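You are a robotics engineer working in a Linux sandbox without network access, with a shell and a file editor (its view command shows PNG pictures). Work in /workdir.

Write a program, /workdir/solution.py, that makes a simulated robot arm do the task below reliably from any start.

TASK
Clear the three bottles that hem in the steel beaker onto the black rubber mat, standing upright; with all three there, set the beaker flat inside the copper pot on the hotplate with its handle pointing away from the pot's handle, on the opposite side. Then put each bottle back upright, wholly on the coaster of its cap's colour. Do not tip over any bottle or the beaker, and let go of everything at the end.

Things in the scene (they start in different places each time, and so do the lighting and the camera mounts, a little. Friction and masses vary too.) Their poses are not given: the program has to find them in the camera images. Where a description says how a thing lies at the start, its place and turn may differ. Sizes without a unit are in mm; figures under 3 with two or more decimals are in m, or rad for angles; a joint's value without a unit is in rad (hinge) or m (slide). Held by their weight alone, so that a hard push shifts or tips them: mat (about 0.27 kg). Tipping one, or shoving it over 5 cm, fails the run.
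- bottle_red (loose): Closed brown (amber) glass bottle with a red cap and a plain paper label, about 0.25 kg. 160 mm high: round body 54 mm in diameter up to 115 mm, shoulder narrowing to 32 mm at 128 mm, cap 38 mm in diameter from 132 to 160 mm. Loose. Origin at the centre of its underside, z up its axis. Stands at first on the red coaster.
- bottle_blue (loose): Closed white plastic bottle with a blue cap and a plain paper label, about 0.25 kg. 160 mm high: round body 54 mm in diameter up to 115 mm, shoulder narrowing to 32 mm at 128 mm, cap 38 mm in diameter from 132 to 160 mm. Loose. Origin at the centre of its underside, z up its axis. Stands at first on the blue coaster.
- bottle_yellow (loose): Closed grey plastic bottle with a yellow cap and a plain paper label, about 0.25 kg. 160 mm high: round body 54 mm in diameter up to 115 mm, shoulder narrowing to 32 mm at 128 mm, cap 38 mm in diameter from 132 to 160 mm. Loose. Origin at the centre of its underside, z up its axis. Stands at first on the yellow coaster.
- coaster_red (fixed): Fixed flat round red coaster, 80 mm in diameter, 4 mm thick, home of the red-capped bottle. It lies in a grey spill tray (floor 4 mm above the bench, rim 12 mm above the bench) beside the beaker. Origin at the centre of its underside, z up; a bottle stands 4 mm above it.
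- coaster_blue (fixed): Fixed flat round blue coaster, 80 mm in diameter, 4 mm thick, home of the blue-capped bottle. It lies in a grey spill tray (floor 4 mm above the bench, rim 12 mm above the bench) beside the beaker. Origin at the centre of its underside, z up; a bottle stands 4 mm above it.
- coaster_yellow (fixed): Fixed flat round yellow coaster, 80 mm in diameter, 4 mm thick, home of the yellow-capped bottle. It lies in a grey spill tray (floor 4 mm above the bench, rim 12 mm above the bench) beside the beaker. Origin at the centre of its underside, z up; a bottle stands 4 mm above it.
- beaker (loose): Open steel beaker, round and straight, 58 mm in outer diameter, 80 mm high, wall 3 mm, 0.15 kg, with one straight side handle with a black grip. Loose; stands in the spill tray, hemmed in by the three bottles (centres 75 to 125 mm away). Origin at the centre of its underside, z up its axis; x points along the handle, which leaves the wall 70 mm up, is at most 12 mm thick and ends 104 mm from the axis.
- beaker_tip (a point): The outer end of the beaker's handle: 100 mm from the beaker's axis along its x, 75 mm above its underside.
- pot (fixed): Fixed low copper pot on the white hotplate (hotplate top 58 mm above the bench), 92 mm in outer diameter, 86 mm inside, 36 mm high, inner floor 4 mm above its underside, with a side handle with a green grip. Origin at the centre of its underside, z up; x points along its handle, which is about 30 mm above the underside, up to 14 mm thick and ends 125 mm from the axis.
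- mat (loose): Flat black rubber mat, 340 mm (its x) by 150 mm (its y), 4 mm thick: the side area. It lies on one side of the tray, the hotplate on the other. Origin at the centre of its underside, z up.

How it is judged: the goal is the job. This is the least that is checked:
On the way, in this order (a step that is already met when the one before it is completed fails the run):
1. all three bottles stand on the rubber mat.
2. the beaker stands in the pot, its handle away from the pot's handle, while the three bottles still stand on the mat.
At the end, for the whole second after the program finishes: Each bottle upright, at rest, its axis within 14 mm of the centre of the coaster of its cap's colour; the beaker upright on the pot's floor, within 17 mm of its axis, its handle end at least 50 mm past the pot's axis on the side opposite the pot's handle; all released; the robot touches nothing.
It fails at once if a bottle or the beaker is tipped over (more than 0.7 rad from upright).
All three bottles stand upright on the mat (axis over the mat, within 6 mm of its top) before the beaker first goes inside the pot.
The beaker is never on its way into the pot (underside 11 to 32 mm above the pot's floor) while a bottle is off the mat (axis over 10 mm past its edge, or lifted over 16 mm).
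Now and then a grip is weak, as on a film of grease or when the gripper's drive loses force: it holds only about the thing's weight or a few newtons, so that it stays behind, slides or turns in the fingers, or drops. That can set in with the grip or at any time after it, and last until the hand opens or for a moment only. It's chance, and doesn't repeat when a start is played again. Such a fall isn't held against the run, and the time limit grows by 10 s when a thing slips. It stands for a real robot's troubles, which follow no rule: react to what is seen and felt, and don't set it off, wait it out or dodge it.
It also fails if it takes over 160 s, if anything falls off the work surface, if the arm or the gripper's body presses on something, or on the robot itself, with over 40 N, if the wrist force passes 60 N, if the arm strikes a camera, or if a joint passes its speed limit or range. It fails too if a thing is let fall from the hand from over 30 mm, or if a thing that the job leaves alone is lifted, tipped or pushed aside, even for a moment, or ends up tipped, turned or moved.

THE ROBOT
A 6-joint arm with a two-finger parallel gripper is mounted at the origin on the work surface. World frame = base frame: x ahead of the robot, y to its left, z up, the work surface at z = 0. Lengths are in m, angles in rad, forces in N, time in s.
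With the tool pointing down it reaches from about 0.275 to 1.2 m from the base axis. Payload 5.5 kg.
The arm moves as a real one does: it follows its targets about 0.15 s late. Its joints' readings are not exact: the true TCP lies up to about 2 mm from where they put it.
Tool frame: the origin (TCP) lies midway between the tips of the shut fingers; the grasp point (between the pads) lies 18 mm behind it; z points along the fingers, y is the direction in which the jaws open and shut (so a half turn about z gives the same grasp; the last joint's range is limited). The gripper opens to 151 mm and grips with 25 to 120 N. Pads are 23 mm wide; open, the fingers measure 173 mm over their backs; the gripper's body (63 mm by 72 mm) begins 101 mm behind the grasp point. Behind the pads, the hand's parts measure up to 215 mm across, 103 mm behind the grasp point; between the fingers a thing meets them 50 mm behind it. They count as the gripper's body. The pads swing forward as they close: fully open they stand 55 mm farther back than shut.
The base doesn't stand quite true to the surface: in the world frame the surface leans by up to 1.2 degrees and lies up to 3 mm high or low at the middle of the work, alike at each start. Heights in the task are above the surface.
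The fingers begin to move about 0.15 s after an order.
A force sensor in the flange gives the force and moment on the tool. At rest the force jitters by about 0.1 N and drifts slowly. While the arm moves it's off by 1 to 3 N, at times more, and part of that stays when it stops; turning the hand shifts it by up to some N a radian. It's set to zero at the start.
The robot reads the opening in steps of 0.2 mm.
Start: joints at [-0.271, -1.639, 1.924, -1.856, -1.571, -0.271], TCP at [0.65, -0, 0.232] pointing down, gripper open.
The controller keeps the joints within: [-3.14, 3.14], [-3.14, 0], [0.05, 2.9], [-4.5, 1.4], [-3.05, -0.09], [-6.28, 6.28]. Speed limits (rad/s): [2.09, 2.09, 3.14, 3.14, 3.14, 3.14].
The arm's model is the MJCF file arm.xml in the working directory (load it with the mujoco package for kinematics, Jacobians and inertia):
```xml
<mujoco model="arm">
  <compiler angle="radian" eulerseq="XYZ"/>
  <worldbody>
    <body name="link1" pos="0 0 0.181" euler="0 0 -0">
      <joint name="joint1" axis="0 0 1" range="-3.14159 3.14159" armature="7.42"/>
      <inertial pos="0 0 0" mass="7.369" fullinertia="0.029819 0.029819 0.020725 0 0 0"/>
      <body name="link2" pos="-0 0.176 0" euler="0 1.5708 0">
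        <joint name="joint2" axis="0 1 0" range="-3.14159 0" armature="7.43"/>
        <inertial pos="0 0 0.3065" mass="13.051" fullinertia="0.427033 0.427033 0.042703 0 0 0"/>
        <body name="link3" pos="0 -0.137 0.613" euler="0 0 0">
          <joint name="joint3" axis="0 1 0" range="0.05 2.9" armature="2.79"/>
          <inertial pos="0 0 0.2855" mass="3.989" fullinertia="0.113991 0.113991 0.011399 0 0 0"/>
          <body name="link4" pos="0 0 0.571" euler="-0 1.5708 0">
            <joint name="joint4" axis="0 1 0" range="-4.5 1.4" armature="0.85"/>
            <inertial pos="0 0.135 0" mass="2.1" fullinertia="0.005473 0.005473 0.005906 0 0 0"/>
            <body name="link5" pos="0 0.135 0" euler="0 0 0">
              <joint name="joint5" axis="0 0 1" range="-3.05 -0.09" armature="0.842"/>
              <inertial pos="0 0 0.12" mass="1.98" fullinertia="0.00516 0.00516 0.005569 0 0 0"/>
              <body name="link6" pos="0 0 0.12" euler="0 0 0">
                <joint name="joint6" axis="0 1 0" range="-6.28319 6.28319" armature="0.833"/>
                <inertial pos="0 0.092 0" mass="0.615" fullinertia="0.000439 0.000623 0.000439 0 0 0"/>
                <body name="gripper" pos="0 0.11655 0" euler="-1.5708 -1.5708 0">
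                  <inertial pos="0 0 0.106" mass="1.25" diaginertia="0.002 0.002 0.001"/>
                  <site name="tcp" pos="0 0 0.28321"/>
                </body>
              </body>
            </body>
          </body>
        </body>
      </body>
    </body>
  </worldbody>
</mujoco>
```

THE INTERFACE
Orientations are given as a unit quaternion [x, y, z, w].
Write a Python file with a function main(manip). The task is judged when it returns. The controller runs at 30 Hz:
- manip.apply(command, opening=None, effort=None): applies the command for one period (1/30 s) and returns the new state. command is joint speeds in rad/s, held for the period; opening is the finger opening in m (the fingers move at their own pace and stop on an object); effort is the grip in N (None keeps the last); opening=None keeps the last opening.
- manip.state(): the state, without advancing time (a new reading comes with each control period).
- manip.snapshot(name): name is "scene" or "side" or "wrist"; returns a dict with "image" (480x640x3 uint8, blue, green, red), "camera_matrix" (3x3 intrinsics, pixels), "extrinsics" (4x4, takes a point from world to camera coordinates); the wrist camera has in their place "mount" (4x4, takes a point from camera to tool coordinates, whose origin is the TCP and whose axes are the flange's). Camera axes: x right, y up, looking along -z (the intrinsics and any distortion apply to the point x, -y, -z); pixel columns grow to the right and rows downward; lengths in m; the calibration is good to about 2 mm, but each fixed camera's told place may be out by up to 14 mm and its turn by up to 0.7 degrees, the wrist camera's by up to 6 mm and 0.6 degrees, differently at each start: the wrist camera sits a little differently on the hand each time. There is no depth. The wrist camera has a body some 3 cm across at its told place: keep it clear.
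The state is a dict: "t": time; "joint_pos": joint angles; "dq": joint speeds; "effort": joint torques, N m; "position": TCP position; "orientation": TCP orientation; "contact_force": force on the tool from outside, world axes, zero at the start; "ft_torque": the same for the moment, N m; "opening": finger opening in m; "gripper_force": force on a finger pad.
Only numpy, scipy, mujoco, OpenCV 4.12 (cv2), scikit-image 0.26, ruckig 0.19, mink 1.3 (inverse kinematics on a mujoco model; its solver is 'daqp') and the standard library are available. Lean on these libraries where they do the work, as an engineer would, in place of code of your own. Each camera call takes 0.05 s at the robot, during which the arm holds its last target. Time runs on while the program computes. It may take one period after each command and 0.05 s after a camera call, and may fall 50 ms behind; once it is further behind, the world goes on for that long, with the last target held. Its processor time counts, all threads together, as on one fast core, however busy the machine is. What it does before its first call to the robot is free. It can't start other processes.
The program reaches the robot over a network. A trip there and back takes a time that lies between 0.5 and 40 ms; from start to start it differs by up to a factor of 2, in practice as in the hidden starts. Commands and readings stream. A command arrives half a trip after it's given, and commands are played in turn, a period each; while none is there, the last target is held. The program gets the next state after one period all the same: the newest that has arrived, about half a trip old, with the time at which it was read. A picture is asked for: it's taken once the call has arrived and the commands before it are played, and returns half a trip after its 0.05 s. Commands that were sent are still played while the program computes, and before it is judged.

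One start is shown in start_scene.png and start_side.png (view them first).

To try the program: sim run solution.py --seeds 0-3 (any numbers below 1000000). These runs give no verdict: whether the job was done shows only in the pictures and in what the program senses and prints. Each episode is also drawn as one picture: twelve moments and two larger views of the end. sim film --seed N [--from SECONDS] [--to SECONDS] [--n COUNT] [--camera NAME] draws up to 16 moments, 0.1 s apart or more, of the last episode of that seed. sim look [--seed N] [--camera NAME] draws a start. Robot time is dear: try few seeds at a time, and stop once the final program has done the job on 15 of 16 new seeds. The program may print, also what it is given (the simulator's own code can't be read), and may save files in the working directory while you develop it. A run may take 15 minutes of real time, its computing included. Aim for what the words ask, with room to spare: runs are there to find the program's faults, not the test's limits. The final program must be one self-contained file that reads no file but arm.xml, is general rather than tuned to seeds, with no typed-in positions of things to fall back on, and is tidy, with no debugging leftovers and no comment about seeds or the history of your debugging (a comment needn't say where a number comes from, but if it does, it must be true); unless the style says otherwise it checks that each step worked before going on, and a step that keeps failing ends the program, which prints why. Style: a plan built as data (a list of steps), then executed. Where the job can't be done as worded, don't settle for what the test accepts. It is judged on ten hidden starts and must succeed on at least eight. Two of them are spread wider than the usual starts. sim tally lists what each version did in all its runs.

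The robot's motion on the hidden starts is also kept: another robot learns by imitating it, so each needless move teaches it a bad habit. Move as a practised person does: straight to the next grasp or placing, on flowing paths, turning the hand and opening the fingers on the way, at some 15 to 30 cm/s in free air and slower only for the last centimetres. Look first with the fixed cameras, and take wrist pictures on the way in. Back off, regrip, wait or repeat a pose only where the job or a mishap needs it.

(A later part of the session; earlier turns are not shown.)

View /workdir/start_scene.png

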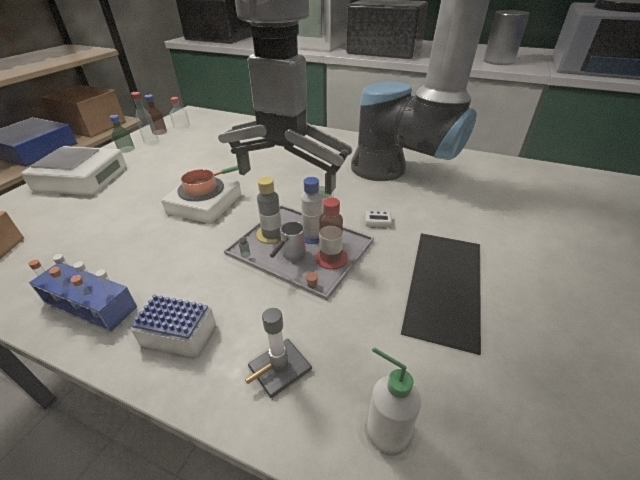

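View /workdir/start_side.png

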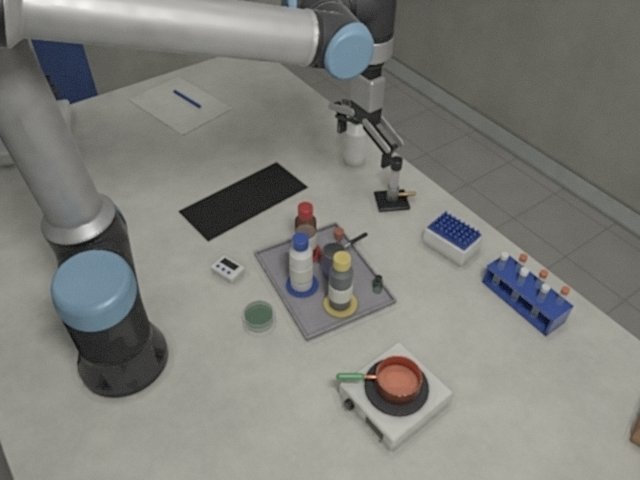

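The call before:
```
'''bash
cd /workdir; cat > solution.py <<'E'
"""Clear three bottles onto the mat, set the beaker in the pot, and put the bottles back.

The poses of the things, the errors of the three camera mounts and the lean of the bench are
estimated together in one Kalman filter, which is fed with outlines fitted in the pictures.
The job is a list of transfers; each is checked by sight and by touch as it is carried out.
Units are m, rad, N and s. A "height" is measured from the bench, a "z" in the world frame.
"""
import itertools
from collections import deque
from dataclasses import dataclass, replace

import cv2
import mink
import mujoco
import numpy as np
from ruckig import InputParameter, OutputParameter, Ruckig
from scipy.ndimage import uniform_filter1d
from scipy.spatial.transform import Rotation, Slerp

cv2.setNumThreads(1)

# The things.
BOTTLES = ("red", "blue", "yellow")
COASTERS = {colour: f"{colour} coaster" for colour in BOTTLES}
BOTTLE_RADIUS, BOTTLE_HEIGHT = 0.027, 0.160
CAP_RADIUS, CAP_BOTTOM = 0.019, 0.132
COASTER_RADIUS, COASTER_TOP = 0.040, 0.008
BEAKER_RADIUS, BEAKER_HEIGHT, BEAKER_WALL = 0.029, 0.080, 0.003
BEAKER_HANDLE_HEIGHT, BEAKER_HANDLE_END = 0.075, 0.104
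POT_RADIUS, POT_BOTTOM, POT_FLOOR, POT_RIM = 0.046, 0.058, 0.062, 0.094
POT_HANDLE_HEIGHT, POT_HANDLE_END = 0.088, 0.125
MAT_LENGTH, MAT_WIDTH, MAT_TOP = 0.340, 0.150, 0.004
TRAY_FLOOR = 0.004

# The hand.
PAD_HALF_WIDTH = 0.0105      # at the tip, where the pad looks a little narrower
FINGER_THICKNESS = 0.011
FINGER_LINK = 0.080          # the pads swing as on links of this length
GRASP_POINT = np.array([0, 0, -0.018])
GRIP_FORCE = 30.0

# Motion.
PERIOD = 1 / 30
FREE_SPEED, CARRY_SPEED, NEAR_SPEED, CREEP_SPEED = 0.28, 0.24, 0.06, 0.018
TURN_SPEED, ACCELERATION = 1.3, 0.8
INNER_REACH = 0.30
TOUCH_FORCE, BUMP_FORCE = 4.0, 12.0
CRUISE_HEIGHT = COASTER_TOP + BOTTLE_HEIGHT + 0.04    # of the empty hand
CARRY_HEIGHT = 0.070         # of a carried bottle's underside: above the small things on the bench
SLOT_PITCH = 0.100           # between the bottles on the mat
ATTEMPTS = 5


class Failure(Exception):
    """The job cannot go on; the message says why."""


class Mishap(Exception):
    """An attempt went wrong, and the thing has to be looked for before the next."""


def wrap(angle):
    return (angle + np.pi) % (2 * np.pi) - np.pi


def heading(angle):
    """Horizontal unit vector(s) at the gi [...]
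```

```text
seed 1: ran (45.21 s, 0.38 s of it while the program computed)
  peaks (forces smoothed over 0.04 s; joint_speed as a share of its limit): {'wrist_N': 20.27, 'joint_speed': 0.37}
  printed:
    43.8 Done.
    LOG 1741965 touch [ 4.   4.5  4.5 62.   8.   7.9  7.8] err [1.1 0.1 0.2 0.7 1.2 1.  1.8 1.4 0.8 2.1] bench [ -4.5 -16.   -1.9] hd 0
seed 2: ran (53.35 s, 0.32 s of it while the program computed)
  peaks (forces smoothed over 0.04 s; joint_speed as a share of its limit): {'wrist_N': 19.77, 'joint_speed': 0.35}
  printed:
    16.8 red: it slipped at the lift and was put back
    26.8 beaker: it slipped out of the fingers
    52.0 Done.
    LOG 2179534 touch [ 3.7  4.7  7.1  4.6 59.3  6.7  7.3  7.7] err [  1.    0.5 466.3   0.3 373.6   1.6   0.7   0.8   1.1   2.3   0.7   0.5] bench [ -2.2 -13.3  -2.4] hd 0
seed 1 drawn, picture: /workdir/pics/film_27_1.png
seed 2 drawn, picture: /workdir/pics/film_27_2.png
2 run
0.17 study side missed [] v 0.00  ('mat', array([ 437.7, -348.1,    0. ])) 
0.17 study scene missed [] v 0.00  ('mat', array([ 435.6, -346.8,    0. ])) 
0.17 study side missed [] v 0.00  ('pot', array([452.9, 317.3,  58. ])) 
0.17 study scene missed [] v 0.00  ('pot', array([451.8, 313.9,  58. ])) 
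0.17 study side missed [] v 0.00  ('red', array([510.3,  87.6,   8. ])) 
0.17 study scene missed [] v 0.00  ('red', array([510.9,  87.6,   8. ])) 
0.17 study side missed [] v 0.00  ('blue', array([473.3, -19.3,   8. ])) 
0.17 study scene missed [] v 0.00  ('blue', array([473.1, -20.4,   8. ])) 
0.17 study side missed [] v 0.00  ('yellow', array([ 547.2, -103. ,    8. ])) 
0.17 study scene missed [] v 0.00  ('yellow', array([ 547.5, -102.3,    8. ])) 
0.17 study side missed ['red coaster'] v 0.00  
0.17 study scene missed [] v 0.00  ('red coaster', array([509.3,  86. ,   4. ])) 
0.17 study side missed [] v 0.00  ('blue coaster', array([474. , -20.2,   4. ])) 
0.17 study scene missed ['blue coaster'] v 0.00  
0.17 study side missed [] v 0.00  ('yellow coaster', array([ 548.7, -103.6,    4. ])) 
0.17 study scene missed [] v 0.00  ('yellow coaster', array([ 547.7, -104.4,    4. ])) 
0.17 study wrist missed ['red', 'blue', 'pot'] v 0.00  ('red coaster', array([503.7,  88.3,   4. ])) hb -9
1.19 study wrist missed [] v 0.26 dt -2 ('yellow', array([539.9, -99.8,   8. ])) hb -9
2.18 grip yellow [ 0.8 -0.3  0.   0. ]
2.18 study wrist missed ['blue coaster'] v 0.00  ('red coaster', array([503.8,  89.6,   4. ])) hb -9
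2.18 HOLD ('yellow',) None op 36.5 g 30 [ -0.3   0.  130.1 -13.4]
2.18 route h 70 ratio 1.00
2.62 grip yellow [ 0.8 -0.3 -0.2  0. ]
2.62 study wrist missed [] v 0.15 dt 9 ('mat', array([ 426.8, -351.8,    0. ])) 
3.74 grip yellow [ 0.8 -0.4  0.1  0. ]
3.74 study wrist missed [] v 0.23 dt -2 ('mat', array([ 426.5, -351.7,    0. ])) 
4.71 touch True height 4.0
5.03 study wrist missed [] v 0.00  ('yellow', array([ 526.7, -359.6,    4. ])) 
5.03 DONE? yellow mat True [ 0.5 -1. ]
5.03 PRINT yellow: stands on the mat
6.63 study wrist missed [] v 0.27 dt 8 ('blue', array([464.4, -20.6,   8. ])) hb -9
7.62 grip blue [ 0.6 -0.2  0.   0. ]
7.62 study wrist missed [] v 0.00  ('red coaster', array([503.7,  89.8,   4. ])) hb -9
7.62 HOLD ('blue',) None op 36.5 g 30 [ -0.2   0.  130.1 -14.6]
7.62 route h 70 ratio 1.00
8.05 grip blue [ 0.6 -0.3  0.4  0. ]
8.05 study wrist missed [] v 0.15 dt 4 ('mat', array([ 426.6, -351.4,    0. ])) 
9.51 grip blue [ 0.6 -0.3 -0.3  0. ]
9.51 study wrist missed [] v 0.23 dt -1 ('mat', array([ 426.5, -351.3,    0. ])) 
10.41 touch True height 4.5
10.73 study wrist missed [] v 0.00  ('blue', array([ 426.7, -351.2,    4. ])) 
10.73 DONE? blue mat True [0.1 0. ]
10.73 PRINT blue: stands on the mat
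12.70 study wrist missed [] v 0.27 dt 8 ('red', array([502.5,  88.6,   8. ])) hb -9
13.69 grip red [-0.  -0.2  0.   0. ]
13.69 study wrist missed ['mat'] v 0.00  ('red coaster', array([503.7,  89.5,   4. ])) hb -9
13.69 HOLD ('red',) None op 36.5 g 30 [ -0.3   0.  130.2 -14.3]
13.69 route h 70 ratio 1.00
14.12 grip red [-0.1 -0.2  0.   0. ]
14.12 study wrist missed ['mat'] v 0.15  
16.15 grip red [-0.1 -0.3  1.1  0. ]
16.15 study wrist missed [] v 0.23 dt 6 ('mat', array([ 426.7, -351.8,    0. ])) 
17.05 touch True height 4.5
17.38 study wrist missed [] v 0.00  ('red', array([ 327.1, -344.5,    4. ])) 
17.38 DONE? red mat True [0.  0.2]
17.38 PRINT red: stands on the mat
19.31 study wrist missed [] v 0.27 dt 8 ('beaker', array([564.5,   4. ,   4. ])) hb -9
20.40 grip beaker [-0.8 -0.3  0.   2. ]
20.40 study wrist missed ['red coaster', 'blue coaster', 'mat'] v 0.01  
20.40 HOLD ('beaker',) None op 58.1 g 32 [ -0.3   0.   39.8 -13.9]
20.82 grip beaker [-1.  -0.4  1.   1.5]
20.82 study wrist missed ['pot'] v 0.15  
21.89 grip beaker [-1.  -0.2  1.1  3. ]
21.89 study wrist missed ['pot'] v 0.23  
22.48 grip beaker [-1.  -0.2  1.4  6.3]
22.48 study wrist missed ['pot'] v 0.23  
23.42 touch True height 62.0
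23.74 study wrist missed [] v 0.00  ('beaker', array([441.5, 317.4,  62. ])) hb -53
23.74 DONE? beaker pot True [-0.6  0.4]
23.74 PRINT beaker: stands on the pot
26.68 study wrist missed [] v 0.27 dt 5 ('red', array([ 325.8, -345.9,    4. ])) 
27.63 grip red [ 0.4 -0.2  0.   0. ]
27.63 study wrist missed ['red coaster'] v 0.01  
27.63 HOLD ('red',) None op 36.5 g 30 [ -0.3   0.  130.2  -8.6]
27.63 route h 70 ratio 1.00
28.07 grip red [ 0.4 -0.2  0.6  0. ]
28.07 study wrist missed ['red coaster'] v 0.15  
30.09 grip red [ 0.4 -0.3  0.2  0. ]
30.09 study wrist missed [] v 0.23 dt -0 ('red coaster', array([503.3,  89.1,   4. ])) 
31.02 touch True height 8.0
31.35 study wrist missed [] v 0.00  ('red', array([503.2,  88. ,   8. ])) 
31.35 DONE? red red coaster True [-0.1 -1.2]
31.35 PRINT red: stands on the red coaster
33.32 study wrist missed ['red coaster', 'blue coaster'] v 0.27 dt 6 ('blue', array([ 426.5, -352.6,    4. ])) 
34.31 grip blue [0.1 0.1 0.  0. ]
34.31 study wrist missed [] v 0.01  ('red coaster', array([503.6,  89.3,   4. ])) 
34.31 HOLD ('blue',) None op 36.5 g 30 [ -0.3   0.  130.1  -8.3]
34.31 route h 70 ratio 1.00
34.73 grip blue [0.1 0.  0.6 0. ]
34.73 study wrist missed [] v 0.15 dt 6 ('blue coaster', array([466.3, -19.2,   4. ])) 
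36.19 grip blue [ 0.2 -0.1  0.1  0. ]
36.19 study wrist missed ['blue coaster'] v 0.23  
37.12 touch True height 7.9
37.45 study wrist missed [] v 0.00  ('blue', array([465.6, -19.9,   8. ])) 
37.45 DONE? blue blue coaster True [-0.7 -0.7]
37.45 PRINT blue: stands on the blue coaster
39.05 study wrist missed ['red coaster'] v 0.27 dt 6 ('yellow', array([ 527.6, -360.9,    4. ])) 
40.04 grip yellow [-0.3 -0.   0.   0. ]
40.04 study wrist missed ['red coaster', 'blue coaster', 'yellow coaster'] v 0.01  
40.04 HOLD ('yellow',) None op 36.5 g 30 [ -0.3   0.  130.   -8.2]
40.04 route h 70 ratio 1.00
40.47 grip yellow [-0.3 -0.   0.2  0. ]
40.47 study wrist missed ['yellow coaster'] v 0.15  
41.60 grip yellow [-0.3 -0.1 -0.6  0. ]
41.60 study wrist missed ['yellow coaster'] v 0.23  
42.57 touch True height 7.8
42.89 study wrist missed [] v 0.00  ('yellow', array([ 539.9, -105.1,    8. ])) 
42.89 DONE? yellow yellow coaster True [-1.5 -1. ]
42.89 PRINT yellow: stands on the yellow coaster
43.68 study wrist missed ['red'] v 0.06  
43.73 study scene missed [] v 0.00  ('red', array([503.4,  88.6,   8. ])) 
43.79 study side missed [] v 0.00  ('red', array([502.7,  88.4,   8. ])) 
43.79 DONE? red red coaster True [-0.9 -1. ]
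43.79 DONE? blue blue coaster True [-0.6 -0.6]
43.79 DONE? yellow yellow coaster True [-1.7 -1.2]
43.79 PRINT Done.

real	1m30.176s
user	0m0.033s
sys	0m0.004s
```

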